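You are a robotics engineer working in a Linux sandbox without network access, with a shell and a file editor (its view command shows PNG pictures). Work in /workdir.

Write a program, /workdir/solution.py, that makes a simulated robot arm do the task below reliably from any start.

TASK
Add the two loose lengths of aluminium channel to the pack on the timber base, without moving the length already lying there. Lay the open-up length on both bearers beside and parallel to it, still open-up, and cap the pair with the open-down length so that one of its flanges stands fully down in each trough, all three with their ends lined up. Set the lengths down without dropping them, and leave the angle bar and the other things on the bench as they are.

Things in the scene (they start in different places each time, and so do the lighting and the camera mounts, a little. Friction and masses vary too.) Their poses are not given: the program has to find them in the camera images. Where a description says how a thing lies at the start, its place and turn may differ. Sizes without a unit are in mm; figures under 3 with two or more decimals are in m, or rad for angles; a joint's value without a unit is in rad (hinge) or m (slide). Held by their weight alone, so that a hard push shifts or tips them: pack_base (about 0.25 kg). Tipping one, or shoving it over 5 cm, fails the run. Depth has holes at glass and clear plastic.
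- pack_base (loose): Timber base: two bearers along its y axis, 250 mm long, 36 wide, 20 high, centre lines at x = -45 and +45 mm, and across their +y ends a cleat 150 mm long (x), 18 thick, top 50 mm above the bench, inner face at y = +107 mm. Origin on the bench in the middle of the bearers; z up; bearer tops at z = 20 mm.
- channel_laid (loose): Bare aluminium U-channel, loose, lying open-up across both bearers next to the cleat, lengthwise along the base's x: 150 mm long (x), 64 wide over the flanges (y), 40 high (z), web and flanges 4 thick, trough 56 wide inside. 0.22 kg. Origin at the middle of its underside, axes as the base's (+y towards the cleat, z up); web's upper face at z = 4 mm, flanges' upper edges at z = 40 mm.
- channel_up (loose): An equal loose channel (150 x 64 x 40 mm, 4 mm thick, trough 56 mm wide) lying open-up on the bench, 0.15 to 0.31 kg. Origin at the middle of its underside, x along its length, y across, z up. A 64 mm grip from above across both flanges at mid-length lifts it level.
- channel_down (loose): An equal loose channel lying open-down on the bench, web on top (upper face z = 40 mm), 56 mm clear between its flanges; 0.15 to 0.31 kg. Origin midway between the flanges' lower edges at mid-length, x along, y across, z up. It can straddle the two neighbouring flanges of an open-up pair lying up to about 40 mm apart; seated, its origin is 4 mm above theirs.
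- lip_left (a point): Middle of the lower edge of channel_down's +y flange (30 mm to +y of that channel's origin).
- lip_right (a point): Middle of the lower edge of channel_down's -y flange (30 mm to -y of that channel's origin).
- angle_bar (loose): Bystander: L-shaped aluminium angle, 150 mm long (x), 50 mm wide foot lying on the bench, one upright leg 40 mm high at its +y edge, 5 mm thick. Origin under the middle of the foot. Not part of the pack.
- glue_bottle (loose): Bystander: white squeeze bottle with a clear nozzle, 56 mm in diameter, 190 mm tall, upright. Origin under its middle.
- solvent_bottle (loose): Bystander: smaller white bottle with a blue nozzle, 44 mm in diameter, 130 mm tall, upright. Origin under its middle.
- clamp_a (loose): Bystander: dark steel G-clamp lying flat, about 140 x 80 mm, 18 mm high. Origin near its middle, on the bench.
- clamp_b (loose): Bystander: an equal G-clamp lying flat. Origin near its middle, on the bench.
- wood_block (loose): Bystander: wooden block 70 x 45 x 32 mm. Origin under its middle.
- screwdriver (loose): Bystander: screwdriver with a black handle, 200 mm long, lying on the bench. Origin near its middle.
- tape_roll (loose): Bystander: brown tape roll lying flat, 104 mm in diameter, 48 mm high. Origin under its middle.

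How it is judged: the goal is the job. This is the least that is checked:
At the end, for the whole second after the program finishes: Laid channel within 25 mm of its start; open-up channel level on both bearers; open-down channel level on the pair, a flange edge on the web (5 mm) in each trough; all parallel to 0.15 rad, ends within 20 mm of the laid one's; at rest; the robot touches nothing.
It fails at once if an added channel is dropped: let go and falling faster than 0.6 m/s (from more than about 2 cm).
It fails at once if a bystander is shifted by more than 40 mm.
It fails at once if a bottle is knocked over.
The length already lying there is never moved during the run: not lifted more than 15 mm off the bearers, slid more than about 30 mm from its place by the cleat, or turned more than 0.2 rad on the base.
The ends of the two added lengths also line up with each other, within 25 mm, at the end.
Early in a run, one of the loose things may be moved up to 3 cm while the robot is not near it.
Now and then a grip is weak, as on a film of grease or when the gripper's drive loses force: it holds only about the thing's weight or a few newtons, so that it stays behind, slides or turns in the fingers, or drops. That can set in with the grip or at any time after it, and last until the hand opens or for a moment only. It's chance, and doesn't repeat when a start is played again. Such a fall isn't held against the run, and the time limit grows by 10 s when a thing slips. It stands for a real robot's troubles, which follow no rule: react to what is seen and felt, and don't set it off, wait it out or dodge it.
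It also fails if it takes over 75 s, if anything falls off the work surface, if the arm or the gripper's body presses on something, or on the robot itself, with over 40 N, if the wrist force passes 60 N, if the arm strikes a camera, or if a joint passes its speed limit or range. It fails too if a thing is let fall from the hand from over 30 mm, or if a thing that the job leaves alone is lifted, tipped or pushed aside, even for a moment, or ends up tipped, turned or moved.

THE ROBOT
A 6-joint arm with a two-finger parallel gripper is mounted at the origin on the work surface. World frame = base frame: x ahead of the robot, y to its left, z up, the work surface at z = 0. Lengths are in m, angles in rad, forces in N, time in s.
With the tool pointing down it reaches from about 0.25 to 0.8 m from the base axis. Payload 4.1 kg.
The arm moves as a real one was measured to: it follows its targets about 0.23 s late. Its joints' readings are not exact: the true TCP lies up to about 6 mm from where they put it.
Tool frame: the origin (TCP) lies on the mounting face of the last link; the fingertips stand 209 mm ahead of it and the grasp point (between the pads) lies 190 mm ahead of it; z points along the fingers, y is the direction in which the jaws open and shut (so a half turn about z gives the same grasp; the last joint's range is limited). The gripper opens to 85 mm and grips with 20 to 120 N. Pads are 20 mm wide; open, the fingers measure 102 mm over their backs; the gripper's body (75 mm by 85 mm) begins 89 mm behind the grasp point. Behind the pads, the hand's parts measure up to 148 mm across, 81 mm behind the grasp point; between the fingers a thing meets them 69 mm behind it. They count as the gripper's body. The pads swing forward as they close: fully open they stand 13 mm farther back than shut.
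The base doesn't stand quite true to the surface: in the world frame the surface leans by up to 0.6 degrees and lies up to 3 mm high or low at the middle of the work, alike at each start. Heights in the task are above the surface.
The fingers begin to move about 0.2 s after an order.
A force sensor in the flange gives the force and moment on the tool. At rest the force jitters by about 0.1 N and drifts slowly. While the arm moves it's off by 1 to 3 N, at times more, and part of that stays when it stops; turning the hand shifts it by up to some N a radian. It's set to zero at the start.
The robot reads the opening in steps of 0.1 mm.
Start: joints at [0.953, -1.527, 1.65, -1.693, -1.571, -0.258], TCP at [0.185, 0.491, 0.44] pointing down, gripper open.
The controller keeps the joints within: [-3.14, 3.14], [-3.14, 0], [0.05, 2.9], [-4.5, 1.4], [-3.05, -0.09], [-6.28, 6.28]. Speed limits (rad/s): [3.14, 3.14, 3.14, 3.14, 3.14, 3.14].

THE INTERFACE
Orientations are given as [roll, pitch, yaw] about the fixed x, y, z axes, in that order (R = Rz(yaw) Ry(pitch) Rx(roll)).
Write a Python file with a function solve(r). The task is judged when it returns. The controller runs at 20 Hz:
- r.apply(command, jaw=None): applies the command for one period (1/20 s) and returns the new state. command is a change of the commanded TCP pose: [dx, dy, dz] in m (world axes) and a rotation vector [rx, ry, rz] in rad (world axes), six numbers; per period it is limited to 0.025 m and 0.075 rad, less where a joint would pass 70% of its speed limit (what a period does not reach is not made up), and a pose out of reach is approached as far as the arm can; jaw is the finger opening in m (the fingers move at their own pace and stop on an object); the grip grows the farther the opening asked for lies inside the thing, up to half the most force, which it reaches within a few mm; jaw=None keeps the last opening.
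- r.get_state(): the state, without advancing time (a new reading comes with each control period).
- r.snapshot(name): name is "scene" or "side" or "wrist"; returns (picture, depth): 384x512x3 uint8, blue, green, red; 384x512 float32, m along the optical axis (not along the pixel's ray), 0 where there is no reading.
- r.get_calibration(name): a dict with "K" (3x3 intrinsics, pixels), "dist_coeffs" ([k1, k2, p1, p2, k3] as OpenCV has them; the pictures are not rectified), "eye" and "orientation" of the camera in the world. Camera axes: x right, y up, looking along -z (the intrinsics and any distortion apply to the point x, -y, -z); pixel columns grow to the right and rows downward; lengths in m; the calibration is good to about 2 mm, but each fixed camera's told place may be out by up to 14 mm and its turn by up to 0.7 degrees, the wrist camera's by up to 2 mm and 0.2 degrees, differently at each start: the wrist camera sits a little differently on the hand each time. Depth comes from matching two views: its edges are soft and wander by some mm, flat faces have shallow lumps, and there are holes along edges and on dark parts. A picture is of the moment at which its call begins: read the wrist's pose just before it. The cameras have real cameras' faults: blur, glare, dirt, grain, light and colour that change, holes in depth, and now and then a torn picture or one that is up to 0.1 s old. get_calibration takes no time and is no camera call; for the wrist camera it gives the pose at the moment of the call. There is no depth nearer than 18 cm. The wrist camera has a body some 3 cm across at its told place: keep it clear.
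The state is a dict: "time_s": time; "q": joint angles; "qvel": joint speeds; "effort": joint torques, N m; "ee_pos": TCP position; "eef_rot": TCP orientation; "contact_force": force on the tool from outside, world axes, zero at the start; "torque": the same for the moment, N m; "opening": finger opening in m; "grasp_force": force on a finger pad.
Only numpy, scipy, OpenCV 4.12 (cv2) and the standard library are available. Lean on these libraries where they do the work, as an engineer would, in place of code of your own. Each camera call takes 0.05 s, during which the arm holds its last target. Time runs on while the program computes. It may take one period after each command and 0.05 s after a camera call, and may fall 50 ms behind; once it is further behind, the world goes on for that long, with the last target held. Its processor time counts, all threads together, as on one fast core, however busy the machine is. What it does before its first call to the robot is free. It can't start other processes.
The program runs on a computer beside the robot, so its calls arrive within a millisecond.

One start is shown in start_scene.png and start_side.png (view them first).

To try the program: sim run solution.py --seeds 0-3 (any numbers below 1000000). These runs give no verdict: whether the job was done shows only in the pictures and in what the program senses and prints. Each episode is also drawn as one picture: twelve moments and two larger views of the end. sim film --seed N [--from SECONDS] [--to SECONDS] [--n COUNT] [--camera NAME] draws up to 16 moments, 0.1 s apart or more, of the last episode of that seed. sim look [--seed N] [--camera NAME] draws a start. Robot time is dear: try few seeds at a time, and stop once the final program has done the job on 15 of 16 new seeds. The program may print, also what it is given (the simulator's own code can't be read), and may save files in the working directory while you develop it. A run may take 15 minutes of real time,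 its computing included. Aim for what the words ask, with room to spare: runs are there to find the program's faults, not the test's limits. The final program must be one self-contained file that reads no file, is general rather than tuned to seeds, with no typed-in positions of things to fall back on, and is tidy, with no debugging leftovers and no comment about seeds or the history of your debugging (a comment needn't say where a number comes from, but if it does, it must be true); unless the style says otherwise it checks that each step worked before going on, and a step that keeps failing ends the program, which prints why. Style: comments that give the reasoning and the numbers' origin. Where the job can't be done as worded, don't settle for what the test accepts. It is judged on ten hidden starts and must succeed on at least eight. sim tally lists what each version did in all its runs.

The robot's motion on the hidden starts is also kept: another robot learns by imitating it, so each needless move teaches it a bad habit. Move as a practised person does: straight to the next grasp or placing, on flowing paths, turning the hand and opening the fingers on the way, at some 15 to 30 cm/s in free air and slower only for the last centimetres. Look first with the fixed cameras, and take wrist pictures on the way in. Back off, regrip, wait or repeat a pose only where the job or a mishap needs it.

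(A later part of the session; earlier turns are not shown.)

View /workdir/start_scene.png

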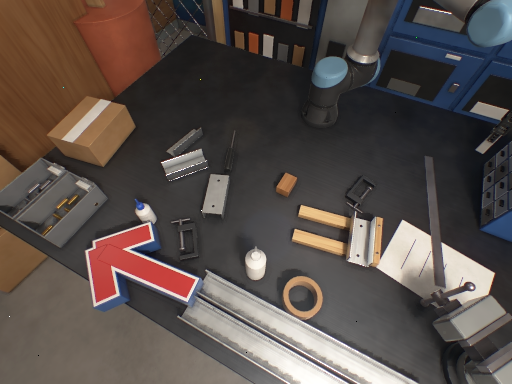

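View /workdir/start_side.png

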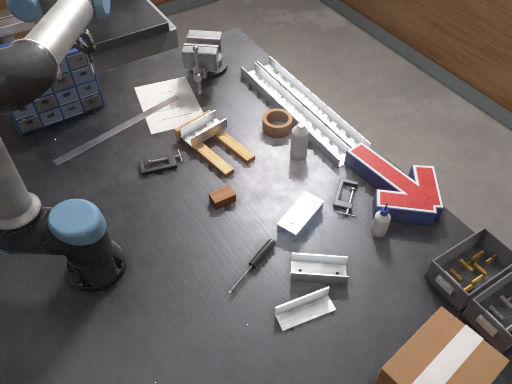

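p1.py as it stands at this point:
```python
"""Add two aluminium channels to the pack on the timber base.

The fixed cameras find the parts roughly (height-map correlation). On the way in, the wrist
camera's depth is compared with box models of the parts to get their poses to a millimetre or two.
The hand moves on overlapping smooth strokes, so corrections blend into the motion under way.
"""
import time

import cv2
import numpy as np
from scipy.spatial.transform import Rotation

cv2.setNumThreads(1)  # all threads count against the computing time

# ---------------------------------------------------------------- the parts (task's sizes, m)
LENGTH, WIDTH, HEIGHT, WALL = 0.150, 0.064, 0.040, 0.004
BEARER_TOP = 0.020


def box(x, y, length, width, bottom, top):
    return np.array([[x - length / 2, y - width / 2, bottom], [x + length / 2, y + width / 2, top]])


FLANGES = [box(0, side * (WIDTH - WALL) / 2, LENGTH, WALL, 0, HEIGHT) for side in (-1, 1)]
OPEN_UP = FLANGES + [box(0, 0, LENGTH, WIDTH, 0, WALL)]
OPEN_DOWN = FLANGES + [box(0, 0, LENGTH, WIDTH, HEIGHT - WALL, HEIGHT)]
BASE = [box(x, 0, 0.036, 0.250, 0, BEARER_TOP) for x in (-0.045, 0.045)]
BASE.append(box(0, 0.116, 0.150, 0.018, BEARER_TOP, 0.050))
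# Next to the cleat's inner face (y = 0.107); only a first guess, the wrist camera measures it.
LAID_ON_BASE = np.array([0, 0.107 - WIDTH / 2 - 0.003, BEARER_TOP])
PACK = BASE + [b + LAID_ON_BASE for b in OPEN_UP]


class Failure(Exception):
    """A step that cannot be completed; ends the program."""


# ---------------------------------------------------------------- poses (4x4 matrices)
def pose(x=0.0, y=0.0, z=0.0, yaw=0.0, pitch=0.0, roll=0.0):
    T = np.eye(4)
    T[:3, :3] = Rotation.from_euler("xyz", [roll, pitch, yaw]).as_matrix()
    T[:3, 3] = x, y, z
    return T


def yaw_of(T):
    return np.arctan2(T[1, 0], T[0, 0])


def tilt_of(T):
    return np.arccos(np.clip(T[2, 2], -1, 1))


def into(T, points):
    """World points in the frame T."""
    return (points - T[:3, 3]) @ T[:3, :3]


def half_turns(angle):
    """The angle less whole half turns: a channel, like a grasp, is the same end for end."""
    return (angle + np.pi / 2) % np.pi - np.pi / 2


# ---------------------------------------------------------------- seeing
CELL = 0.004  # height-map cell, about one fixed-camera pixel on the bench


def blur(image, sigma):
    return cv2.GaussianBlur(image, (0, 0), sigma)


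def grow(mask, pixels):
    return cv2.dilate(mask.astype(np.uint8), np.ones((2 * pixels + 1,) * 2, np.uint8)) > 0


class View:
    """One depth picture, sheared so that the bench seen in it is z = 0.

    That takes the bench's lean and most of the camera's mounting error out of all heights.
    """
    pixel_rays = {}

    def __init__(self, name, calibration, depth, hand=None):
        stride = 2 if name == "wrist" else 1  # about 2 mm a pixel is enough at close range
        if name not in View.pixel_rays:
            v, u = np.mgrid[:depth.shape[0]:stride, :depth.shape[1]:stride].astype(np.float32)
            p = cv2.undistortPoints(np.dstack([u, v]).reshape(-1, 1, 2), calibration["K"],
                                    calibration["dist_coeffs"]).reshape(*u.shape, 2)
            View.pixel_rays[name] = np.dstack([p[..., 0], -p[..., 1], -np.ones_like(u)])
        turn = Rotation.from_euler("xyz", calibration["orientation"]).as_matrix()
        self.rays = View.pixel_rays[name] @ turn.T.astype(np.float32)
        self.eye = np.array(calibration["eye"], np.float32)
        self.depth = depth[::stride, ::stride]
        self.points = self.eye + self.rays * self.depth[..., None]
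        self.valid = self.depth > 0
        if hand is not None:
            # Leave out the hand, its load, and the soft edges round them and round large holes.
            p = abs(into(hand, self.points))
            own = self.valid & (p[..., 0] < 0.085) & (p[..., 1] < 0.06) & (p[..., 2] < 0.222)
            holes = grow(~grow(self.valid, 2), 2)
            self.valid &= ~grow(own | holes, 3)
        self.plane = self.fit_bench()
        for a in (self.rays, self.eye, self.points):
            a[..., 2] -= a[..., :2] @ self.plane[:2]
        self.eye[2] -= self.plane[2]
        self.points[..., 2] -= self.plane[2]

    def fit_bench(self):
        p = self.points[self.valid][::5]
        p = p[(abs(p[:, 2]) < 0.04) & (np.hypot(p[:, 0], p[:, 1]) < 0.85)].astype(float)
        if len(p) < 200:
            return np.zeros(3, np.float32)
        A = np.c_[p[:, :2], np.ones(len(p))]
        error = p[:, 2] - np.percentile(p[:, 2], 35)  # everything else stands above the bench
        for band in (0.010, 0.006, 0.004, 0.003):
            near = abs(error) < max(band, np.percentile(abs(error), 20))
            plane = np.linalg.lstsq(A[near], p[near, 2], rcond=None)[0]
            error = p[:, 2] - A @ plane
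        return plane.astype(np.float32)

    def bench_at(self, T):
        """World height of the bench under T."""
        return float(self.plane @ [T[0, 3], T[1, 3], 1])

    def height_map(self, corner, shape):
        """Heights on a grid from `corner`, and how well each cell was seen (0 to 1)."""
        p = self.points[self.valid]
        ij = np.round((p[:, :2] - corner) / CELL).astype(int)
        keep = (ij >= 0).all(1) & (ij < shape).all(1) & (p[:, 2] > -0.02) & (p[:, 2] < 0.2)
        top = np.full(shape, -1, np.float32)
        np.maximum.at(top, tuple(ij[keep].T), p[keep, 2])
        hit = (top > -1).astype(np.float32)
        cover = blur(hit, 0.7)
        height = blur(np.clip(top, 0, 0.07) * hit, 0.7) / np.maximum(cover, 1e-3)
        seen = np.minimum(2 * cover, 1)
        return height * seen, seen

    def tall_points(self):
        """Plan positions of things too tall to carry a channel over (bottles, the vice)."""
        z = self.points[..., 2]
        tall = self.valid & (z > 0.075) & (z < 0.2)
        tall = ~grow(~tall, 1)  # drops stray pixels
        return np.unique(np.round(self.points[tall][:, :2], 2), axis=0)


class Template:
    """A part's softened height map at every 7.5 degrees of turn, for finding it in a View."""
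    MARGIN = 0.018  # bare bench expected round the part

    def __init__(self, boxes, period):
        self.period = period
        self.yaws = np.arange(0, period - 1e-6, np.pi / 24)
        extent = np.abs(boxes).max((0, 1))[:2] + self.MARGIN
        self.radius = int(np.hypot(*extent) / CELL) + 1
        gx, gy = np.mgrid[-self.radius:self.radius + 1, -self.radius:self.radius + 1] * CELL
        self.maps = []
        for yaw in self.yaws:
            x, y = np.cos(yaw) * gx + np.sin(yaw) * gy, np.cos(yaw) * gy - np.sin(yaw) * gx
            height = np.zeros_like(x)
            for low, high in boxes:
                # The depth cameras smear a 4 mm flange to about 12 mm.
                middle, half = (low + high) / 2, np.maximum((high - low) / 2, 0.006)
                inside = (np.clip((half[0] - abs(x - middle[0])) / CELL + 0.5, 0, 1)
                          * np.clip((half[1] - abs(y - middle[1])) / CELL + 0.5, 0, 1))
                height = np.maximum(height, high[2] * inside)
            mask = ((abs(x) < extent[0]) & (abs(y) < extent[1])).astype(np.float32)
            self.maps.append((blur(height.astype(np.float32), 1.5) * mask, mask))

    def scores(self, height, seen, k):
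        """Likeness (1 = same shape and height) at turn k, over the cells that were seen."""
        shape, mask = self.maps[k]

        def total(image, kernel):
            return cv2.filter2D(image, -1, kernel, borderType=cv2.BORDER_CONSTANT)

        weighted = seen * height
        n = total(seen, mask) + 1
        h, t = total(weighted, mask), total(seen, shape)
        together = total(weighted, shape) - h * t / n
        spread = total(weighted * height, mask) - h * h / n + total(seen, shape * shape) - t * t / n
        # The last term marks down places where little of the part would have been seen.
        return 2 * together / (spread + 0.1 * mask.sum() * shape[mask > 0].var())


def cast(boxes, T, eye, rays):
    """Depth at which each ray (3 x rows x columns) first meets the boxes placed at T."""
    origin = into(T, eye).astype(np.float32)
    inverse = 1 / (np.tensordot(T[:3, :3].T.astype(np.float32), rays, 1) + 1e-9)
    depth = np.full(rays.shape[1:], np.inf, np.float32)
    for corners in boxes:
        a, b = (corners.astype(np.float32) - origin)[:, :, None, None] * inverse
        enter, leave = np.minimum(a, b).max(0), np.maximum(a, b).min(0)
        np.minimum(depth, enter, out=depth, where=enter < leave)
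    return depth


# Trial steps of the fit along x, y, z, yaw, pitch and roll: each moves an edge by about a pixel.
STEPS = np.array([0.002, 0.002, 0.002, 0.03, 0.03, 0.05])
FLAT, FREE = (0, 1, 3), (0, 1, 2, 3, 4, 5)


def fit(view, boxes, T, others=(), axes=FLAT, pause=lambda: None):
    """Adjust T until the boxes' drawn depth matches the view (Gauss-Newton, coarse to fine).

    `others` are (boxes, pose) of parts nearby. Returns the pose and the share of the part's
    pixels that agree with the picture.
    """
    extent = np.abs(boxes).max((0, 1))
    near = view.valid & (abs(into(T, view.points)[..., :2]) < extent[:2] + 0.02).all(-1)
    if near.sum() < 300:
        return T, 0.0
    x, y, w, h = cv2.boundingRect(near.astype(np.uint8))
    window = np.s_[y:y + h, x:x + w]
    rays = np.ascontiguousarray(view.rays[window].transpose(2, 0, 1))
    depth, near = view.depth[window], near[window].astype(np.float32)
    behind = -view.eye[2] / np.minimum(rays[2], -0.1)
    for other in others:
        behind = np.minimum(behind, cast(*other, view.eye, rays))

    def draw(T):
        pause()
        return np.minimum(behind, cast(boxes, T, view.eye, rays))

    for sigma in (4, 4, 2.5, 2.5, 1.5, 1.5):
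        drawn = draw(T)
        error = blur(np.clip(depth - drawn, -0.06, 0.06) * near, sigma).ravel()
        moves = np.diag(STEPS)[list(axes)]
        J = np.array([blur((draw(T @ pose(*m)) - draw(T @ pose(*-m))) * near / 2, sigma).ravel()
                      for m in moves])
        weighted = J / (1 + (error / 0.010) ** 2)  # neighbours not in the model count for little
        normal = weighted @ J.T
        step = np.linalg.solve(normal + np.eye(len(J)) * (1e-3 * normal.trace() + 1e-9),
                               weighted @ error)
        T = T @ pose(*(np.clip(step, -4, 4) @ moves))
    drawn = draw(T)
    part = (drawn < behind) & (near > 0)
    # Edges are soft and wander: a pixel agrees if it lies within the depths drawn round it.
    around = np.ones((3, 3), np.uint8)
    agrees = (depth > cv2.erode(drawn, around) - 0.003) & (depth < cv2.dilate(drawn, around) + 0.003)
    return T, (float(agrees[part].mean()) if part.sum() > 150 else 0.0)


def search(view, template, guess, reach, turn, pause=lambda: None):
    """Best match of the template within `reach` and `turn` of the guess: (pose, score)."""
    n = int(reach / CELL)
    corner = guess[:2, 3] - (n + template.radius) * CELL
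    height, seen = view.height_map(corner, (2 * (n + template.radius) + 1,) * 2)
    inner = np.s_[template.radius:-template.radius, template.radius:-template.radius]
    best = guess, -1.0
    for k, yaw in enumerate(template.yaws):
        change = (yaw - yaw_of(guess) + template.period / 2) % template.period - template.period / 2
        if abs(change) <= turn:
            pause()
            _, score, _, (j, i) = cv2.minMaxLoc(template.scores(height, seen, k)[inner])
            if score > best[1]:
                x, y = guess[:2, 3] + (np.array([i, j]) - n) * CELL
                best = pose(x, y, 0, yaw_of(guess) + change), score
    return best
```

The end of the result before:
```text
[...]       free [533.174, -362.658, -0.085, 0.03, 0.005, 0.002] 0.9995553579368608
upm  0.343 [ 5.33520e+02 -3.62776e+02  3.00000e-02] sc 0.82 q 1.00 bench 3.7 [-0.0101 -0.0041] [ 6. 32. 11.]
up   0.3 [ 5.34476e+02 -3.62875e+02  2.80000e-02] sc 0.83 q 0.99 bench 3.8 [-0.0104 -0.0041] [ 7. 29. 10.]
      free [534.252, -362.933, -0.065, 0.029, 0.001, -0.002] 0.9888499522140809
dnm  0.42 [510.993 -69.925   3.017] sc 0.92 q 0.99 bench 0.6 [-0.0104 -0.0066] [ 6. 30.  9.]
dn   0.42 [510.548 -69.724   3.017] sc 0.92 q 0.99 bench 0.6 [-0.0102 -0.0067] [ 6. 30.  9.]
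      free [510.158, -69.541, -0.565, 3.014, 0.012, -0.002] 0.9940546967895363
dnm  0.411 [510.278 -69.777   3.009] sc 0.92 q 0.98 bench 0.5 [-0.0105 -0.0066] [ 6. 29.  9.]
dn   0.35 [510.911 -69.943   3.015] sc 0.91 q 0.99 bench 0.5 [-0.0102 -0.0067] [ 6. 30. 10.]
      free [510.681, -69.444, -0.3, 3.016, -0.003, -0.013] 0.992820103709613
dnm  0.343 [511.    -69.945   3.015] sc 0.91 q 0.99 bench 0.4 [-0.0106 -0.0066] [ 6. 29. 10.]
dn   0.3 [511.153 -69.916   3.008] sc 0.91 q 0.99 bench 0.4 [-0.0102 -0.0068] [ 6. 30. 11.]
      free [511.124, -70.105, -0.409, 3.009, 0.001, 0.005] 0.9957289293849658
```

```bash
cd /workdir; sed -i 's/0.107 - WIDTH \/ 2 - 0.003/0.107 - WIDTH \/ 2 - 0.006/' p1.py; cat > p2.py <<'E'


TEMPLATES = {"pack": Template(PACK, 2 * np.pi), "open-up channel": Template(OPEN_UP, np.pi),
             "open-down channel": Template(OPEN_DOWN, np.pi)}
BOXES = {"pack": PACK, "open-up channel": OPEN_UP, "open-down channel": OPEN_DOWN}


def survey(views, name, taken=()):
    """Rough pose and score of a part anywhere in reach, from the fixed cameras' views.

    `taken` lists the (boxes, pose) of parts already found.
    """
    template = TEMPLATES[name]
    corner, shape = np.array([0.08, -0.72]), (192, 336)
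    grid = np.dstack([*(np.mgrid[:shape[0], :shape[1]] * CELL + corner[:, None, None]), np.zeros(shape)])
    allowed = abs(np.hypot(grid[..., 0], grid[..., 1]) - 0.52) < 0.30  # the arm's reach
    for boxes, T in taken:
        allowed &= (abs(into(T, grid)[..., :2]) > np.abs(boxes).max((0, 1))[:2]).any(-1)
    maps = [view.height_map(corner, shape) for view in views]
    best = None, -1.0
    for k, yaw in enumerate(template.yaws):
        first, second = (template.scores(*m, k) for m in maps)
        # The two cameras disagree by up to 3 cm, so the second only has to confirm nearby.
        both = (first + cv2.dilate(second, np.ones((17, 17), np.uint8))) / 2
        _, score, _, (j, i) = cv2.minMaxLoc(both * allowed)
        if score > best[1]:
            best = pose(*grid[i, j], yaw), score
    return best


# ---------------------------------------------------------------- moving
PERIOD = 0.05
FAST, NEAR, CREEP = 0.27, 0.10, 0.012  # m/s: free air, the last centimetres, touching down
TURN_SPEED = 0.9   # rad/s; the controller allows 1.5
RAMP = 0.45        # s a stroke takes to gather or lose speed
REACH = 0.210
TOOL = pose(z=REACH, roll=np.pi)
X, Y, Z, YAW = np.eye(6)[:4]


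def eased(t, ramp):
    """Distance covered at time t when the speed eases from 0 to 1 over `ramp`."""
    u = np.clip(t / ramp, 0, 1)
    return ramp * (u ** 3 - u ** 4 / 2) + np.maximum(t - ramp, 0)


class Stroke:
    def __init__(self, change, start, cruise, ramp=RAMP):
        self.change, self.start, self.cruise, self.ramp = change, start, max(cruise, 0.02), ramp
        self.end = start + self.cruise + ramp

    def at(self, t):
        t = np.asarray(t) - self.start
        share = (eased(t, self.ramp) - eased(t - self.cruise, self.ramp)) / self.cruise
        return np.multiply.outer(share, self.change)


def cruise_time(change, speed):
    return max(np.linalg.norm(change[:3]) / speed, np.linalg.norm(change[3:]) / TURN_SPEED)


class Arm:
    """Steers the grip frame [x, y, z, yaw, pitch, roll] along a sum of smooth strokes."""

    def __init__(self, robot):
        self.robot = robot
        self.state = robot.get_state()
        grip = self.hand() @ np.linalg.inv(TOOL)
        self.sent = np.r_[grip[:3, 3], Rotation.from_matrix(grip[:3, :3]).as_euler("xyz")[::-1]]
        self.origin, self.strokes, self.clock = self.sent.copy(), [], 0.0
        self.jaw = None
        self.watch = None  # called after every period
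        self.last_call = time.process_time()

    def hand(self):
        return pose(*self.state["ee_pos"], *self.state["eef_rot"][::-1])

    def position(self):
        return (self.hand() @ np.linalg.inv(TOOL))[:3, 3]

    def at(self, t):
        return self.origin + sum(s.at(t) for s in self.strokes)

    def goal(self):
        return self.origin + sum(s.change for s in self.strokes)

    def end(self):
        return max([self.clock] + [s.end for s in self.strokes])

    def add(self, change, speed, start=0.0, ramp=RAMP):
        stroke = Stroke(change, max(start, self.clock), cruise_time(change, speed), ramp)
        self.strokes.append(stroke)
        return stroke

    def halt(self, at=None):
        self.origin, self.strokes = (self.sent if at is None else at).copy(), []

    def step(self):
        # A period lost to a picture is made up over the next two, which keeps the speed even.
        late = self.robot.get_state()["time_s"] - self.state["time_s"]
        self.clock += PERIOD + min(late, PERIOD / 2)
        change = self.at(self.clock) - self.sent
        # Kept inside the controller's limits, so that `sent` stays the true target.
        change /= max(1, np.linalg.norm(change[:3]) / 0.022, np.linalg.norm(change[3:]) / 0.07)
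        old, new = pose(*self.sent) @ TOOL, pose(*(self.sent + change)) @ TOOL
        turn = Rotation.from_matrix(new[:3, :3] @ old[:3, :3].T).as_rotvec()
        self.state = self.robot.apply(np.r_[new[:3, 3] - old[:3, 3], turn], jaw=self.jaw)
        self.sent = self.sent + change
        self.last_call = time.process_time()
        if self.watch:
            self.watch()

    def keep_moving(self):
        """For long computations to call, so that the arm gets its target every period."""
        if time.process_time() - self.last_call > 0.6 * PERIOD:
            self.step()

    def run(self, until, limit=10.0):
        """Step until the condition holds; False if it did not within `limit` seconds."""
        stop = self.clock + limit
        while not until():
            if self.clock >= stop:
                return False
            self.step()
        return True

    def distance_left(self, axes=slice(0, 3)):
        return np.linalg.norm((self.goal()[:3] - self.position())[axes])

    def look(self, name):
        self.state = self.robot.get_state()
        calibration = self.robot.get_calibration(name)
        _, depth = self.robot.snapshot(name)
        self.last_call = time.process_time()
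        return View(name, calibration, depth, self.hand() if name == "wrist" else None)


# ---------------------------------------------------------------- the job
GAP = 0.024
JAW_OPEN, JAW_SHUT, JAW_RELEASE = 0.081, 0.054, 0.075
LOOK, CARRY, HOVER = 0.15, 0.085, 0.07
PLAN = X + Y + YAW


class Slipped(Exception):
    pass


def aim(T, bench, yaw_now):
    """Grip-frame vector for a channel at T, with the hand turned the shorter way."""
    yaw = yaw_now + half_turns(yaw_of(T) - yaw_now)
    if np.cos(yaw - yaw_of(T)) < 0:
        T = T @ pose(yaw=np.pi)
    roll, pitch, _ = Rotation.from_matrix(T[:3, :3]).as_euler("xyz")
    return np.array([T[0, 3], T[1, 3], T[2, 3] + bench, yaw, pitch, roll])


class Job:
    def __init__(self, robot):
        self.arm = Arm(robot)
        views = [self.arm.look("scene"), self.arm.look("side")]
        self.tall = views[0].tall_points()
        self.poses = {}
        for name in TEMPLATES:
            T, score = survey(views, name, [(BOXES[n], P) for n, P in self.poses.items()])
            print(name,T[:2,3],yaw_of(T),score)
            self.poses[name] = T
        self.base = self.poses.pop("pack")
        self.on_base = [pose(*LAID_ON_BASE)]
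        self.bench = 0.0

    def travel(self, target, height, clear=0.045):
        arm = self.arm
        start = arm.clock
        rise = arm.add(Z * (height - arm.goal()[2]), FAST * 0.7)
        while arm.at(start)[2] < min(self.bench + clear, height - 0.005) and start < rise.end:
            start += PERIOD
        change = (target - arm.goal()) * (1 - Z)
        return arm.add(change, FAST, start)

    def home_in(self, measure):
        arm = self.arm
        last = None
        for _ in range(6):
            target = measure(arm.look("wrist"))
            if target is not None:
                steer = arm.add((target - arm.goal()) * (1 - Z), NEAR)
                print('  t %.2f'%arm.state['time_s'],target.round(4),'left',round(arm.distance_left(slice(0,2)),3))
                if last is not None and (abs(target - last) < [0.004] * 3 + [0.04] * 3)[:4].all() if False else last is not None and abs(target-last)[:3].max()<.004:
                    return target
                last = target
            arm.step()
            arm.step()
        return None

    def fetch(self, name):
        arm = self.arm
        arm.jaw = JAW_OPEN
        across = self.travel(aim(self.poses[name], 0, arm.goal()[3]), LOOK, 0.07)
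        if name == 'open-down channel':
            arm.run(lambda: arm.position()[2] > 0.08)
            self.check_pair()
        arm.add(Z * (HOVER - LOOK), NEAR, across.end - 0.5)
        arm.run(lambda: arm.distance_left(slice(0, 2)) < 0.08)

        def measure(view):
            T, score = search(view, TEMPLATES[name], self.poses[name], 0.06, 0.4, arm.keep_moving)
            T, agree = fit(view, BOXES[name], T, pause=arm.keep_moving)
            print('  ',name,'%.2f %.2f'%(score,agree))
            if agree < 0.8:
                return None
            self.poses[name], self.bench = T, view.bench_at(T)
            return aim(T, self.bench, arm.goal()[3])

        target = self.home_in(measure)
        if target is None:
            raise Failure("not found")
        arm.add(Z * (target - arm.goal()), NEAR, arm.end() - 0.6)
        arm.run(lambda: arm.distance_left() < 0.005)
        arm.jaw = JAW_SHUT
        arm.run(lambda: arm.state["grasp_force"] > 20, 1.5)
        print('grip',arm.state['time_s'],arm.state['opening'],arm.state['grasp_force'])

    def check_pair(self):
        arm = self.arm
        view = arm.look("wrist")
        parts = [(OPEN_UP, self.base @ P) for P in self.on_base]
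        laid, a = fit(view, *parts[0], [(BASE, self.base), parts[1]], pause=arm.keep_moving)
        up, b = fit(view, *parts[1], [(BASE, self.base), parts[0]], pause=arm.keep_moving)
        rel = np.linalg.inv(laid) @ up
        print('pair',rel[:3,3].round(4),round(yaw_of(rel),3),a,b)
        self.on_base[1] = self.on_base[0] @ rel

    def seat(self, name):
        if name == "open-up channel":
            return self.base @ self.on_base[0] @ pose(y=-WIDTH - GAP)
        a, b = self.on_base
        return self.base @ pose(*((a + b)[:3, 3] / 2 + [0, 0, WALL]), (yaw_of(a) + yaw_of(b)) / 2)

    def place(self, name):
        arm = self.arm
        self.travel(aim(self.seat(name), 0, arm.goal()[3]), self.bench + CARRY)
        def watch():
            if arm.state['opening'] < 0.060: raise Slipped
        arm.watch = watch
        arm.run(lambda: arm.distance_left(slice(0, 2)) < 0.12)
        first = [name == 'open-up channel']

        def measure(view):
            T = self.base
            if first[0]:
                T, score = search(view, TEMPLATES["pack"], T, 0.05, 0.2, arm.keep_moving)
                print('  score',score)
            if len(self.on_base) == 1:
                T, agree = fit(view, PACK, T, pause=arm.keep_moving)
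                laid, agree2 = fit(view, OPEN_UP, T @ self.on_base[0], [(BASE, T)], pause=arm.keep_moving)
            else:
                boxes = BASE + [b + P[:3, 3] for P in self.on_base for b in OPEN_UP]
                T, agree = fit(view, boxes, T, pause=arm.keep_moving)
                laid, agree2 = T @ self.on_base[0], 1
            print('   pack %.2f %.2f'%(agree,agree2))
            if agree < 0.8:
                return None
            first[0] = False
            self.base, self.bench = T, view.bench_at(T)
            self.on_base[0] = np.linalg.inv(T) @ laid
            return aim(self.seat(name), self.bench, arm.goal()[3])

        target = self.home_in(measure)
        if target is None:
            raise Failure("pack not found")
        down = arm.add(Z * (target - arm.goal() + 0.008), NEAR, arm.end() - 0.6)
        arm.add(Z * -0.014, CREEP, down.end - 0.3, 0.2)
        arm.run(lambda: arm.position()[2] < target[2] + 0.035)
        rest = arm.state['contact_force'][2]
        arm.run(lambda: arm.state['contact_force'][2] > rest + 4 or arm.clock > arm.end()+.2)
        print('touch',arm.state['time_s'],arm.position()[2]-target[2],arm.state['contact_force'][2]-rest)
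        arm.halt(arm.sent + Z * (arm.position()[2] - arm.sent[2]))
        arm.watch = None
        arm.jaw = JAW_RELEASE
        arm.run(lambda: arm.state['opening'] > 0.070, 1.5)
        if name == "open-up channel":
            self.on_base.append(np.linalg.inv(self.base) @ self.seat(name))


def solve(r):
    job = Job(r)
    try:
        for name in ("open-up channel", "open-down channel"):
            job.fetch(name)
            job.place(name)
        job.arm.add(Z * 0.1, FAST)
    except (Slipped, Failure) as e:
        print('STOP', repr(e), job.arm.state['time_s'])
        job.arm.watch=None
        job.arm.halt(); job.arm.add(Z * 0.1, FAST)
    job.arm.run(lambda: job.arm.distance_left() < 0.003)
    for n in('wrist','scene','side'): job.arm.look(n)
E
cat > rec.py <<'E'

_solve=solve
class _Rec:
    def __init__(s,r): s.r=r;s.log=[];s.fr=[]
    def get_state(s): return s.r.get_state()
    def get_calibration(s,n): return s.r.get_calibration(n)
    def apply(s,c,jaw=None):
        st=s.r.apply(c,jaw=jaw);s.log.append((np.array(c),jaw,st));return st
    def snapshot(s,n):
        st=s.r.get_state();c=s.r.get_calibration(n);o=s.r.snapshot(n);s.fr.append((n,st,c)+tuple(o));return o
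def solve(r):
    import pickle
    R=_Rec(r)
    try: _solve(R)
    finally:
        tag='%05d'%(int(R.fr[0][2]['eye'][0]*1e6)%100000);print('REC',tag)
        pickle.dump((R.log,R.fr),open('/workdir/data/r%s.pkl'%tag,'wb'))
E
cat p1.py p2.py rec.py > dev.py; sim run dev.py --seeds 0-2
```

```text
seed 0: ran (26.09 s, 4.44 s of it while the program computed)
  peaks (forces smoothed over 0.04 s; joint_speed as a share of its limit): {'wrist_N': 15.43, 'joint_speed': 0.32}
  printed:
    pack [0.552 0.204] -0.1308996938995757 0.8749088048934937
    open-up channel [ 0.596 -0.308] 2.22529479629277 0.8339529037475586
    open-down channel [ 0.46 -0.06] 1.4398966328953218 0.8931254148483276
       open-up channel 0.83 1.00
      t 8.19 [ 6.0790e-01 -2.9090e-01 -2.0000e-04  2.2493e+00  0.0000e+00  0.0000e+00] left 0.031
       open-up channel 0.81 1.00
      t 8.39 [ 6.0740e-01 -2.9040e-01  1.0000e-04  2.2585e+00  0.0000e+00  0.0000e+00] left 0.018
    grip 10.0417 0.06148 66.876588659361
      score 0.8192865252494812
       pack 1.00 0.99
      t 12.54 [0.5493 0.1825 0.0154 2.9858 0.     0.    ] left 0.062
       pack 0.99 1.00
      t 12.79 [0.55   0.1819 0.0156 2.9913 0.     0.    ] left 0.014
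    touch 14.4417 0.0011117929626864084 4.622174222428325
    pair [ 0.0004 -0.0872  0.    ] -0.01 0.996222028480093 0.9926043317485472
       open-down channel 0.90 1.00
      t 17.09 [ 0.4603 -0.0618 -0.0018  1.4559  0.      0.    ] left 0.055
       open-down channel 0.91 1.00
      t 17.34 [ 0.4604 -0.0611 -0.0021  1.4531  0.      0.    ] left 0.022
    grip 19.2417 0.061692000000000004 63.433438539505005
       pack 1.00 1.00
      t 21.39 [0.5568 0.226  0.0192 2.9867 0.     0.    ] left 0.091
       pack 0.99 1.00
      t 21.69 [0.5574 0.2256 0.0195 2.9832 0.     0.    ] left 0.043
    touch 23.2917 0.0010731558417646815 6.188070054537498
    REC 25900
seed 1: ran (12.77 s, 3.73 s of it while the program computed)
  peaks (forces smoothed over 0.04 s; joint_speed as a share of its limit): {'wrist_N': 1.7, 'joint_speed': 0.21}
  printed:
    pack [0.548 0.172] 0.1308996938995747 0.8797173500061035
    open-up channel [ 0.608 -0.208] 2.8797932657906435 0.8202160596847534
    open-down channel [ 0.48  -0.332] 2.4870941840919194 0.9024444818496704
       open-up channel 0.86 1.00
      t 7.17 [ 0.5974 -0.2077 -0.0011 -0.2639  0.      0.    ] left 0.03
       open-up channel 0.84 1.00
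      t 7.42 [ 0.5978 -0.2083 -0.0006 -0.2624  0.      0.    ] left 0.009
    grip 10.225 0.053954 0.7851155090611428
    STOP Slipped() 10.275
    REC 13501
seed 2: ran (26.15 s, 3.8 s of it while the program computed)
  peaks (forces smoothed over 0.04 s; joint_speed as a share of its limit): {'wrist_N': 18.63, 'joint_speed': 0.42}
  printed:
    pack [0.516 0.272] 0.1308996938995747 0.8699255585670471
    open-up channel [ 0.452 -0.472] 2.356194490192345 0.842362642288208
    open-down channel [ 0.56  -0.076] 1.308996938995747 0.8822245597839355
       open-up channel 0.78 1.00
      t 7.90 [ 0.4579 -0.4779  0.0037  2.366   0.      0.    ] left 0.047
       open-up channel 0.85 0.99
      t 8.15 [ 0.4582 -0.4788  0.004   2.3699  0.      0.    ] left 0.016
    grip 9.75 0.061374 65.76827729906654
      score 0.7652308344841003
       pack 0.97 0.99
      t 13.15 [0.5272 0.2385 0.0167 3.2549 0.     0.    ] left 0.062
       pack 0.96 1.00
      t 13.40 [0.5274 0.2384 0.0168 3.2514 0.     0.    ] left 0.014
    touch 15.1 0.0011179251520204436 13.843064579812106
    pair [-0.0001 -0.0872  0.    ] 0.002 0.9910893935038805 0.985
       open-down channel 0.92 1.00
      t 17.55 [ 5.7430e-01 -5.3500e-02 -3.0000e-04  4.5507e+00  0.0000e+00  0.0000e+00] left 0.025
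       open-down channel 0.91 0.99
      t 17.80 [ 5.7420e-01 -5.3400e-02 -3.0000e-04  4.5501e+00  0.0000e+00  0.0000e+00] left 0.02
    grip 19.45 0.06148 64.36642271253078
       pack 1.00 1.00
      t 21.45 [0.5228 0.2826 0.021  3.259  0.     0.    ] left 0.092
       pack 0.98 1.00
      t 21.75 [0.5217 0.2826 0.0211 3.2561 0.     0.    ] left 0.034
    touch 23.35 0.0010648293608868029 9.809959825120409
    REC 95838
seed 0 drawn, picture: /workdir/pics/film_13_0.png
seed 1 drawn, picture: /workdir/pics/film_13_1.png
seed 2 drawn, picture: /workdir/pics/film_13_2.png
3 run
```

View /workdir/pics/film_13_0.png

```bash
cd /workdir; cat > lg.py <<'E'
import pickle,sys,numpy as np
np.set_printoptions(suppress=True,linewidth=200)
log,fr=pickle.load(open('data/r%s.pkl'%sys.argv[1],'rb'))
for c,j,s in log:
    if float(sys.argv[2])<=s['time_s']<=float(sys.argv[3]): print('%.2f'%s['time_s'],(c[:3]*1e3).round(1),j,(s['ee_pos']*1e3).round(1),'F',s['contact_force'].round(1),'M',s['torque'].round(2),'%.1f %.1f'%(s['opening']*1e3,s['grasp_force']))
E
python3 lg.py 13501 8.3 11; echo; python3 lg.py 95838 9.2 10.8; echo;  python3 lg.py 95838 14.2 16
```

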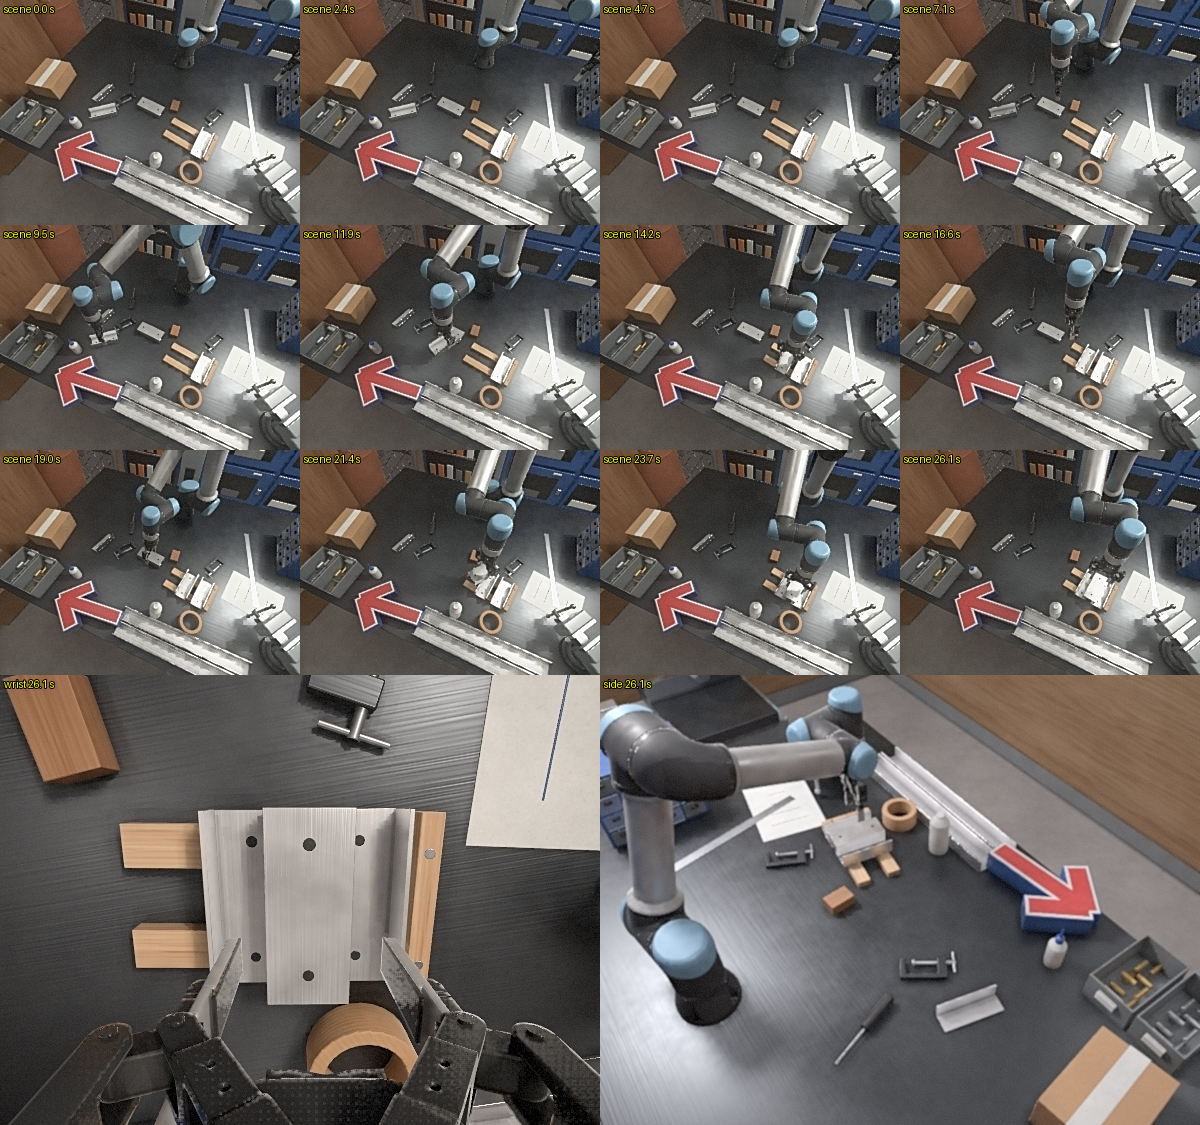

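```text
8.32 [ 0.   0.  -4.2] 0.081 [ 598.1 -208.4  240.5] F [-6.1  1.   0.3] M [ 0.01  0.03 -0.04] 81.0 0.0
8.38 [ 0.   0.  -3.5] 0.081 [ 598.  -208.4  235.4] F [-6.2  0.7  1.1] M [ 0.01  0.03 -0.04] 81.0 0.0
8.43 [ 0.   0.  -2.6] 0.081 [ 598.  -208.4  230.6] F [-6.1  0.6 -0. ] M [ 0.02  0.04 -0.04] 81.0 0.0
8.47 [ 0.   0.  -1.8] 0.081 [ 598.  -208.4  226.2] F [-5.7  0.9 -0.4] M [ 0.01  0.04 -0.04] 81.0 0.0
8.53 [ 0.   0.  -1.1] 0.081 [ 598.  -208.4  222.2] F [-6.1  1.  -0.3] M [ 0.01  0.03 -0.04] 81.0 0.0
8.57 [ 0.   0.  -0.5] 0.081 [ 597.9 -208.3  218.8] F [-5.8  0.6 -0.4] M [ 0.02  0.04 -0.04] 81.0 0.0
8.62 [ 0.   0.  -0.1] 0.081 [ 597.9 -208.4  216.1] F [-5.7  1.   0.1] M [ 0.01  0.03 -0.04] 81.0 0.0
8.68 [ 0.  0. -0.] 0.081 [ 597.9 -208.3  214. ] F [-6.2  0.6 -0.2] M [ 0.01  0.05 -0.05] 81.0 0.0
8.72 [ 0.  0. -0.] 0.054 [ 597.9 -208.3  212.4] F [-5.9  0.9 -0.2] M [ 0.02  0.04 -0.05] 81.0 0.0
8.78 [0. 0. 0.] 0.054 [ 597.9 -208.3  211.4] F [-6.   0.9 -0.2] M [ 0.02  0.04 -0.03] 81.0 0.0
8.82 [0. 0. 0.] 0.054 [ 597.9 -208.3  210.7] F [-6.1  0.7  0.3] M [ 0.01  0.03 -0.04] 81.0 0.0
8.88 [0. 0. 0.] 0.054 [ 597.9 -208.3  210.2] F [-6.2  0.8  0.6] M [ 0.01  0.03 -0.04] 81.0 0.0
8.93 [0. 0. 0.] 0.054 [ 597.9 -208.3  209.9] F [-6.4  0.8  0.2] M [ 0.02  0.02 -0.04] 75.0 0.0
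8.97 [0. 0. 0.] 0.054 [ 597.8 -208.3  209.7] F [-6.4  0.9 -0. ] M [ 0.01  0.02 -0.05] 67.6 0.0
9.03 [0. 0. 0.] 0.054 [ 597.8 -208.3  209.6] F [-6.   0.8  0.1] M [ 0.02  0.03 -0.03] 60.1 0.0
9.07 [0. 0. 0.] 0.054 [ 597.8 -208.3  209.5] F [-6.3  0.7  0.3] M [ 0.01  0.04 -0.05] 54.4 0.0
9.12 [0. 0. 0.] 0.054 [ 597.8 -208.3  209.5] F [-6.9  0.8  1.3] M [-0.06  0.2  -0.06] 54.1 0.5
9.18 [0. 0. 0.] 0.054 [ 597.8 -208.3  209.5] F [-6.6  0.6  1.6] M [-0.03  0.25 -0.06] 54.0 0.6
9.22 [0. 0. 0.] 0.054 [ 597.8 -208.3  209.5] F [-6.5  0.9  1.7] M [-0.02  0.23 -0.06] 54.0 0.7
9.28 [0. 0. 0.] 0.054 [ 597.8 -208.3  209.5] F [-6.8  0.9  1.7] M [-0.03  0.23 -0.06] 54.0 0.7
9.32 [0. 0. 0.] 0.054 [ 597.8 -208.3  209.5] F [-6.9  0.8  1.9] M [-0.01  0.24 -0.07] 54.0 0.7
9.38 [0. 0. 0.] 0.054 [ 597.8 -208.3  209.5] F [-6.8  0.3  2. ] M [-0.02  0.25 -0.06] 54.0 0.7
9.43 [0. 0. 0.] 0.054 [ 597.8 -208.3  209.5] F [-6.9  1.   1.8] M [-0.02  0.24 -0.06] 54.0 0.8
9.47 [0. 0. 0.] 0.054 [ 597.8 -208.3  209.5] F [-6.7  0.8  2.2] M [-0.01  0.25 -0.06] 54.0 0.8
9.53 [0. 0. 0.] 0.054 [ 597.8 -208.3  209.5] F [-6.8  0.6  1.9] M [-0.01  0.24 -0.06] 54.0 0.8
9.57 [-0.  0.  0.] 0.054 [ 597.8 -208.3  209.5] F [-6.8  0.8  2.1] M [-0.02  0.24 -0.07] 54.0 0.8
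9.62 [0. 0. 0.] 0.054 [ 597.8 -208.3  209.5] F [-6.7  0.8  2.1] M [-0.02  0.26 -0.06] 54.0 0.8
9.68 [0. 0. 0.] 0.054 [ 597.8 -208.3  209.5] F [-6.6  1.1  1.9] M [-0.02  0.25 -0.06] 54.0 0.8
9.72 [0. 0. 0.] 0.054 [ 597.8 -208.3  209.5] F [-6.6  0.6  1.9] M [-0.02  0.25 -0.06] 54.0 0.8
9.78 [0. 0. 0.] 0.054 [ 597.8 -208.3  209.5] F [-6.9  1.   2. ] M [-0.01  0.26 -0.07] 54.0 0.8
9.82 [0. 0. 0.] 0.054 [ 597.8 -208.3  209.5] F [-6.9  0.8  1.9] M [-0.02  0.26 -0.06] 54.0 0.8
9.88 [0. 0. 0.] 0.054 [ 597.8 -208.3  209.5] F [-6.8  1.1  2.1] M [-0.01  0.24 -0.06] 54.0 0.8
9.93 [0. 0. 0.] 0.054 [ 597.8 -208.3  209.5] F [-6.8  0.9  2.1] M [-0.01  0.25 -0.06] 54.0 0.8
9.97 [0. 0. 0.] 0.054 [ 597.8 -208.3  209.5] F [-6.7  1.   1.9] M [-0.02  0.25 -0.05] 54.0 0.8
10.03 [0. 0. 0.] 0.054 [ 597.8 -208.3  209.5] F [-6.9  0.8  1.9] M [-0.03  0.24 -0.08] 54.0 0.8
10.07 [0. 0. 0.] 0.054 [ 597.8 -208.3  209.5] F [-6.8  0.7  2. ] M [-0.01  0.25 -0.06] 54.0 0.8
10.12 [0. 0. 0.] 0.054 [ 597.8 -208.3  209.5] F [-6.8  1.   2.3] M [-0.01  0.26 -0.07] 54.0 0.8
10.18 [0. 0. 0.] 0.054 [ 597.8 -208.3  209.5] F [-6.9  0.9  2.1] M [-0.01  0.25 -0.06] 54.0 0.8
10.22 [0. 0. 0.] 0.054 [ 597.8 -208.3  209.5] F [-6.8  0.8  1.9] M [-0.01  0.26 -0.06] 54.0 0.8
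10.28 [0.  0.  0.1] 0.054 [ 597.8 -208.3  209.5] F [-6.8  0.9  1.6] M [-0.01  0.25 -0.06] 54.0 0.8
10.32 [0.  0.  0.2] 0.054 [ 597.8 -208.3  209.5] F [-6.7  0.8  2. ] M [-0.01  0.23 -0.06] 54.0 0.7
10.38 [0. 0. 1.] 0.054 [ 597.8 -208.3  209.5] F [-6.5  0.9  1.3] M [-0.04  0.16 -0.05] 54.0 0.5
10.43 [0.  0.  2.6] 0.054 [ 597.8 -208.3  209.6] F [-6.   0.9  0.5] M [ 0.01  0.04 -0.04] 54.0 0.0
10.47 [0.  0.  4.5] 0.054 [ 597.8 -208.3  209.9] F [-5.9  0.8  0. ] M [ 0.01  0.03 -0.04] 54.0 0.0
10.53 [0.  0.  6.7] 0.054 [ 597.8 -208.3  210.8] F [-6.3  0.8 -0.3] M [ 0.02  0.04 -0.03] 54.0 0.0
10.57 [0. 0. 9.] 0.054 [ 597.8 -208.3  212.7] F [-6.   0.8 -1. ] M [ 0.01  0.04 -0.04] 54.0 0.0
10.62 [ 0.   0.  10.9] 0.054 [ 597.8 -208.3  215.9] F [-5.2  0.4 -1.8] M [ 0.02  0.05 -0.04] 54.0 0.0
10.68 [ 0.   0.  12.4] 0.054 [ 597.9 -208.3  220.6] F [-6.3  0.4 -1.2] M [ 0.02  0.04 -0.04] 54.0 0.0
10.72 [ 0.   0.  12.8] 0.054 [ 597.9 -208.4  227.1] F [-5.9  0.5 -1.5] M [ 0.03  0.04 -0.04] 54.0 0.0
10.78 [ 0.   0.  11.6] 0.054 [ 598.1 -208.4  235.2] F [-6.6  1.4 -0.8] M [ 0.01  0.04 -0.05] 54.0 0.0
10.82 [0.  0.  9.8] 0.054 [ 598.2 -208.5  244.7] F [-6.5  1.9 -0.4] M [ 0.02  0.04 -0.04] 54.0 0.0
10.88 [0.  0.  7.7] 0.054 [ 598.3 -208.6  254.9] F [-6.1  0.8 -0.2] M [ 0.02  0.04 -0.04] 54.0 0.0
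10.93 [0.  0.  5.4] 0.054 [ 598.4 -208.6  265.2] F [-5.7  0.6 -0.1] M [ 0.02  0.04 -0.05] 54.0 0.0
10.97 [0.  0.  3.3] 0.054 [ 598.4 -208.7  274.9] F [-5.4  0.7  1.3] M [ 0.02  0.04 -0.04] 54.0 0.0

9.20 [ 0.   0.  -1.5] 0.081 [ 458.3 -478.9  229.1] F [-0.   1.8 -0.8] M [ 0.   -0.    0.02] 81.0 0.0
9.25 [ 0.   0.  -0.8] 0.081 [ 458.3 -478.9  225.3] F [ 0.2  1.8 -0.4] M [0.   0.01 0.02] 81.0 0.0
9.30 [ 0.   0.  -0.3] 0.081 [ 458.3 -478.9  222.2] F [ 0.   1.3 -0.2] M [-0.   -0.01  0.02] 81.0 0.0
9.35 [ 0.  0. -0.] 0.081 [ 458.3 -478.9  219.8] F [0.3 1.9 0.3] M [ 0.01 -0.01  0.01] 81.0 0.0
9.40 [0. 0. 0.] 0.081 [ 458.2 -478.9  217.9] F [-0.3  1.8  0.2] M [ 0.01 -0.01  0.02] 81.0 0.0
9.45 [0. 0. 0.] 0.054 [ 458.2 -478.8  216.6] F [-0.3  1.6  0. ] M [ 0.02 -0.01  0.02] 81.0 0.0
9.50 [ 0.  0. -0.] 0.054 [ 458.2 -478.8  215.7] F [-0.1  1.4  0.1] M [ 0.01 -0.01  0.02] 81.0 0.0
9.55 [0. 0. 0.] 0.054 [ 458.2 -478.8  215.1] F [-0.5  1.5  0.3] M [ 0.02 -0.    0.02] 81.0 0.0
9.60 [0. 0. 0.] 0.054 [ 458.2 -478.8  214.7] F [-0.4  1.2  0.3] M [0.01 0.   0.03] 81.0 0.0
9.65 [0. 0. 0.] 0.054 [ 458.2 -478.8  214.5] F [-0.3  1.2  0.4] M [ 0.   -0.01  0.02] 75.0 0.0
9.70 [0. 0. 0.] 0.054 [ 458.2 -478.8  214.3] F [-0.3  1.5  0.4] M [ 0.01 -0.02  0.01] 67.6 0.0
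9.75 [0. 0. 0.] 0.054 [ 458.3 -478.9  214.8] F [0.2 1.5 8.1] M [ 0.3  -0.07  0.05] 61.4 65.8
9.80 [0.  0.  0.1] 0.054 [ 458.3 -479.   215. ] F [-1.1  2.1  9.4] M [0.44 0.05 0.05] 61.4 66.4
9.85 [0.  0.  0.7] 0.054 [ 458.3 -479.   215. ] F [-1.5  2.2  9.6] M [0.47 0.1  0.05] 61.4 66.4
9.90 [0.  0.  1.8] 0.054 [ 458.3 -479.   215. ] F [-0.8  1.7  7.8] M [ 0.24 -0.08  0.05] 61.4 66.2
9.95 [0.  0.  3.2] 0.054 [ 458.3 -478.9  215.1] F [0.2 0.9 2.6] M [-0.09 -0.24  0.01] 61.4 65.6
10.00 [0.  0.  4.7] 0.054 [ 458.2 -478.8  215.3] F [-0.6  1.6 -2.3] M [0.01 0.   0.01] 61.4 65.3
10.05 [0.  0.  6.3] 0.054 [ 458.2 -478.8  216.2] F [-0.2  1.5 -2.3] M [0.01 0.01 0.02] 61.4 65.3
10.10 [0.  0.  7.7] 0.054 [ 458.2 -478.8  218.3] F [ 0.   1.4 -3.6] M [-0.    0.01  0.02] 61.4 65.3
10.15 [0.  0.  8.7] 0.054 [ 458.2 -478.8  221.6] F [-0.4  1.3 -3.6] M [-0.    0.    0.02] 61.4 65.3
10.20 [0.  0.  9.3] 0.054 [ 458.2 -478.8  226.1] F [-0.5  1.1 -3.1] M [-0.    0.01  0.02] 61.4 65.3
10.25 [0.  0.  9.3] 0.054 [ 458.2 -478.9  231.8] F [-0.3  0.5 -3.3] M [-0.01  0.01  0.02] 61.4 65.3
10.30 [0.  0.2 8.7] 0.054 [ 458.3 -478.9  238.6] F [ 0.5  1.2 -3.5] M [-0.    0.01  0.02] 61.4 65.3
10.35 [0.1 1.  7.6] 0.054 [ 458.3 -479.   246.2] F [-0.4  1.5 -3.1] M [-0.01  0.01  0.03] 61.4 65.3
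10.40 [0.2 2.6 6.3] 0.054 [ 458.4 -479.   254.1] F [-0.8  1.4 -2.6] M [-0.02 -0.    0.02] 61.4 65.3
10.45 [0.4 4.5 4.7] 0.054 [ 458.4 -478.7  262.1] F [-0.3  1.4 -2.5] M [-0.06  0.01  0.02] 61.4 65.3
10.50 [0.6 6.7 3.2] 0.054 [ 458.5 -477.7  269.7] F [-0.6  1.  -1.9] M [-0.1   0.02  0.03] 61.4 65.3
10.55 [0.7 8.9 1.8] 0.054 [ 458.7 -475.8  276.6] F [ 0.   1.  -2.2] M [-0.12  0.01  0.01] 61.4 65.3
10.60 [ 0.9 10.9  0.7] 0.054 [ 458.9 -472.5  282.5] F [-0.4  0.5 -1.8] M [-0.15  0.02  0.01] 61.4 65.3
10.65 [ 1.  12.4  0.1] 0.054 [ 459.3 -467.7  287.2] F [ 0.5  0.8 -2.2] M [-0.17  0.02  0.02] 61.4 65.3
10.70 [ 1.1 13.3  0. ] 0.054 [ 459.9 -461.1  290.9] F [ 0.5  1.5 -1.8] M [-0.17  0.03  0.01] 61.4 65.3
10.75 [ 1.1 13.5 -0. ] 0.054 [ 460.6 -453.   293.6] F [ 0.2  0.5 -2.1] M [-0.15  0.02  0.01] 61.4 65.3
10.80 [ 1.1 13.5  0. ] 0.054 [ 461.5 -443.3  295.4] F [-0.6  0.3 -1.3] M [-0.11  0.02  0.02] 61.4 65.4

14.20 [ 0.   0.  -3.9] 0.054 [527.4 238.5 263.1] F [-1.6  1.9 -1.8] M [-0.03  0.    0.02] 61.4 65.4
14.25 [ 0.  -0.  -3.2] 0.054 [527.4 238.5 258.4] F [-1.3  2.2 -2.1] M [-0.01 -0.01  0.02] 61.4 65.4
14.30 [ 0.   0.  -2.6] 0.054 [527.5 238.5 253.9] F [-1.   2.9 -2. ] M [-0.01 -0.01  0.02] 61.4 65.4
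14.35 [ 0.  0. -2.] 0.054 [527.5 238.4 249.7] F [-1.6  1.8 -2.3] M [-0.02 -0.01  0.03] 61.4 65.4
14.40 [ 0.   0.  -1.4] 0.054 [527.4 238.4 246. ] F [-1.1  1.8 -2.3] M [-0.01 -0.01  0.02] 61.4 65.4
14.45 [ 0.   0.  -0.9] 0.054 [527.4 238.4 242.7] F [-1.4  2.2 -2.3] M [-0.02 -0.    0.02] 61.4 65.4
14.50 [ 0.   0.  -0.6] 0.054 [527.4 238.4 239.9] F [-1.4  1.7 -2.4] M [-0.02 -0.01  0.02] 61.4 65.4
14.55 [ 0.   0.  -0.6] 0.054 [527.4 238.4 237.7] F [-1.8  2.3 -2.6] M [-0.01  0.01  0.03] 61.4 65.4
14.60 [ 0.   0.  -0.6] 0.054 [527.4 238.4 235.9] F [-1.4  2.6 -1.9] M [-0.02 -0.    0.02] 61.4 65.4
14.65 [ 0.   0.  -0.6] 0.054 [527.4 238.4 234.5] F [-1.1  2.3 -1.8] M [-0.02 -0.    0.01] 61.4 65.4
14.70 [ 0.   0.  -0.6] 0.054 [527.3 238.4 233.4] F [-1.1  2.1 -2. ] M [-0.01  0.01  0.02] 61.4 65.4
14.75 [ 0.   0.  -0.6] 0.054 [527.3 238.4 232.4] F [-0.9  2.  -2.1] M [-0.02  0.01  0.02] 61.4 65.4
14.80 [ 0.   0.  -0.6] 0.054 [527.3 238.4 231.6] F [-1.7  2.2 -2.4] M [-0.02 -0.01  0.02] 61.4 65.4
14.85 [ 0.   0.  -0.6] 0.054 [527.3 238.4 230.9] F [-1.6  2.2 -2.3] M [-0.02  0.    0.02] 61.4 65.4
14.90 [ 0.   0.  -0.6] 0.054 [527.3 238.4 230.2] F [-1.4  2.3 -1.9] M [-0.01  0.    0.02] 61.4 65.4
14.95 [ 0.   0.  -0.6] 0.054 [527.3 238.4 229.5] F [-1.5  2.3 -2. ] M [-0.01 -0.    0.03] 61.4 65.4
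15.00 [ 0.   0.  -0.6] 0.054 [527.3 238.4 228.9] F [-1.5  2.5 -1.9] M [-0.01  0.    0.03] 61.4 65.4
15.05 [ 0.   0.  -0.6] 0.054 [527.4 238.4 228.3] F [-1.   2.8  1. ] M [-0.03  0.04  0.03] 61.4 65.6
15.10 [ 0.   0.  -0.6] 0.054 [527.4 238.4 227.9] F [-5.1  2.6 11.7] M [-0.48  1.16 -0.03] 61.4 66.7
15.15 [0.  0.  2.8] 0.075 [527.5 238.4 227.8] F [-6.7  2.  19.1] M [-0.77  1.7  -0.04] 61.4 67.4
15.20 [0. 0. 0.] 0.075 [527.5 238.4 227.8] F [-6.6  1.8 19. ] M [-0.81  1.74 -0.03] 61.4 67.6
15.25 [0. 0. 0.] 0.075 [527.5 238.4 227.9] F [-3.7  2.  12.7] M [-0.56  0.93 -0.02] 61.4 66.9
15.30 [0. 0. 0.] 0.075 [527.5 238.4 228. ] F [-1.4  2.6  8.2] M [-0.3   0.29  0.04] 61.4 66.4
15.35 [0. 0. 0.] 0.075 [527.4 238.4 227.7] F [-2.2  2.6  0. ] M [-0.01  0.    0.02] 67.3 0.0
15.40 [0. 0. 0.] 0.075 [527.4 238.4 227.6] F [-1.7  2.5  0.7] M [-0.02 -0.    0.02] 74.2 0.0
15.45 [0.  0.  0.1] 0.081 [527.4 238.4 227.7] F [-1.5  2.3  0.7] M [-0.02 -0.    0.03] 74.9 0.0
15.50 [0.  0.  0.7] 0.081 [527.4 238.4 227.8] F [-1.7  2.7  0.7] M [-0.01 -0.    0.03] 75.0 0.0
15.55 [0.  0.  1.8] 0.081 [527.4 238.4 227.9] F [-1.5  2.6  0.5] M [-0.01 -0.01  0.03] 75.0 0.0
15.60 [0.  0.  3.2] 0.081 [527.4 238.4 228.2] F [-2.   2.4  0.3] M [-0.01 -0.    0.03] 75.0 0.0
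15.65 [0.  0.  4.7] 0.081 [527.4 238.4 228.8] F [-1.5  2.6  0. ] M [-0.02 -0.01  0.02] 80.2 0.0
15.70 [0.  0.  6.3] 0.081 [527.4 238.4 230.2] F [-1.3  2.2  0. ] M [-0.02 -0.01  0.02] 81.0 0.0
15.75 [0.  0.  7.7] 0.081 [527.4 238.4 232.4] F [-2.   2.6 -0.6] M [-0.01 -0.01  0.04] 81.0 0.0
15.80 [0.  0.  8.7] 0.081 [527.4 238.4 235.8] F [-1.4  2.9 -0.4] M [-0.02 -0.01  0.03] 81.0 0.0
15.85 [0.  0.  9.3] 0.081 [527.4 238.4 240.3] F [-1.8  2.7 -0.3] M [-0.02  0.    0.03] 81.0 0.0
15.90 [0.  0.  9.5] 0.081 [527.5 238.4 246. ] F [-1.   3.  -0.6] M [-0.01 -0.01  0.02] 81.0 0.0
15.95 [ 0.  -0.1  9.5] 0.081 [527.6 238.4 252.8] F [-0.6  1.9 -0.3] M [-0.02 -0.01  0.03] 81.0 0.0
16.00 [ 0.1 -0.9  9.5] 0.081 [527.7 238.4 260.4] F [-1.8  1.4 -0.5] M [-0.    0.01  0.02] 81.0 0.0
```

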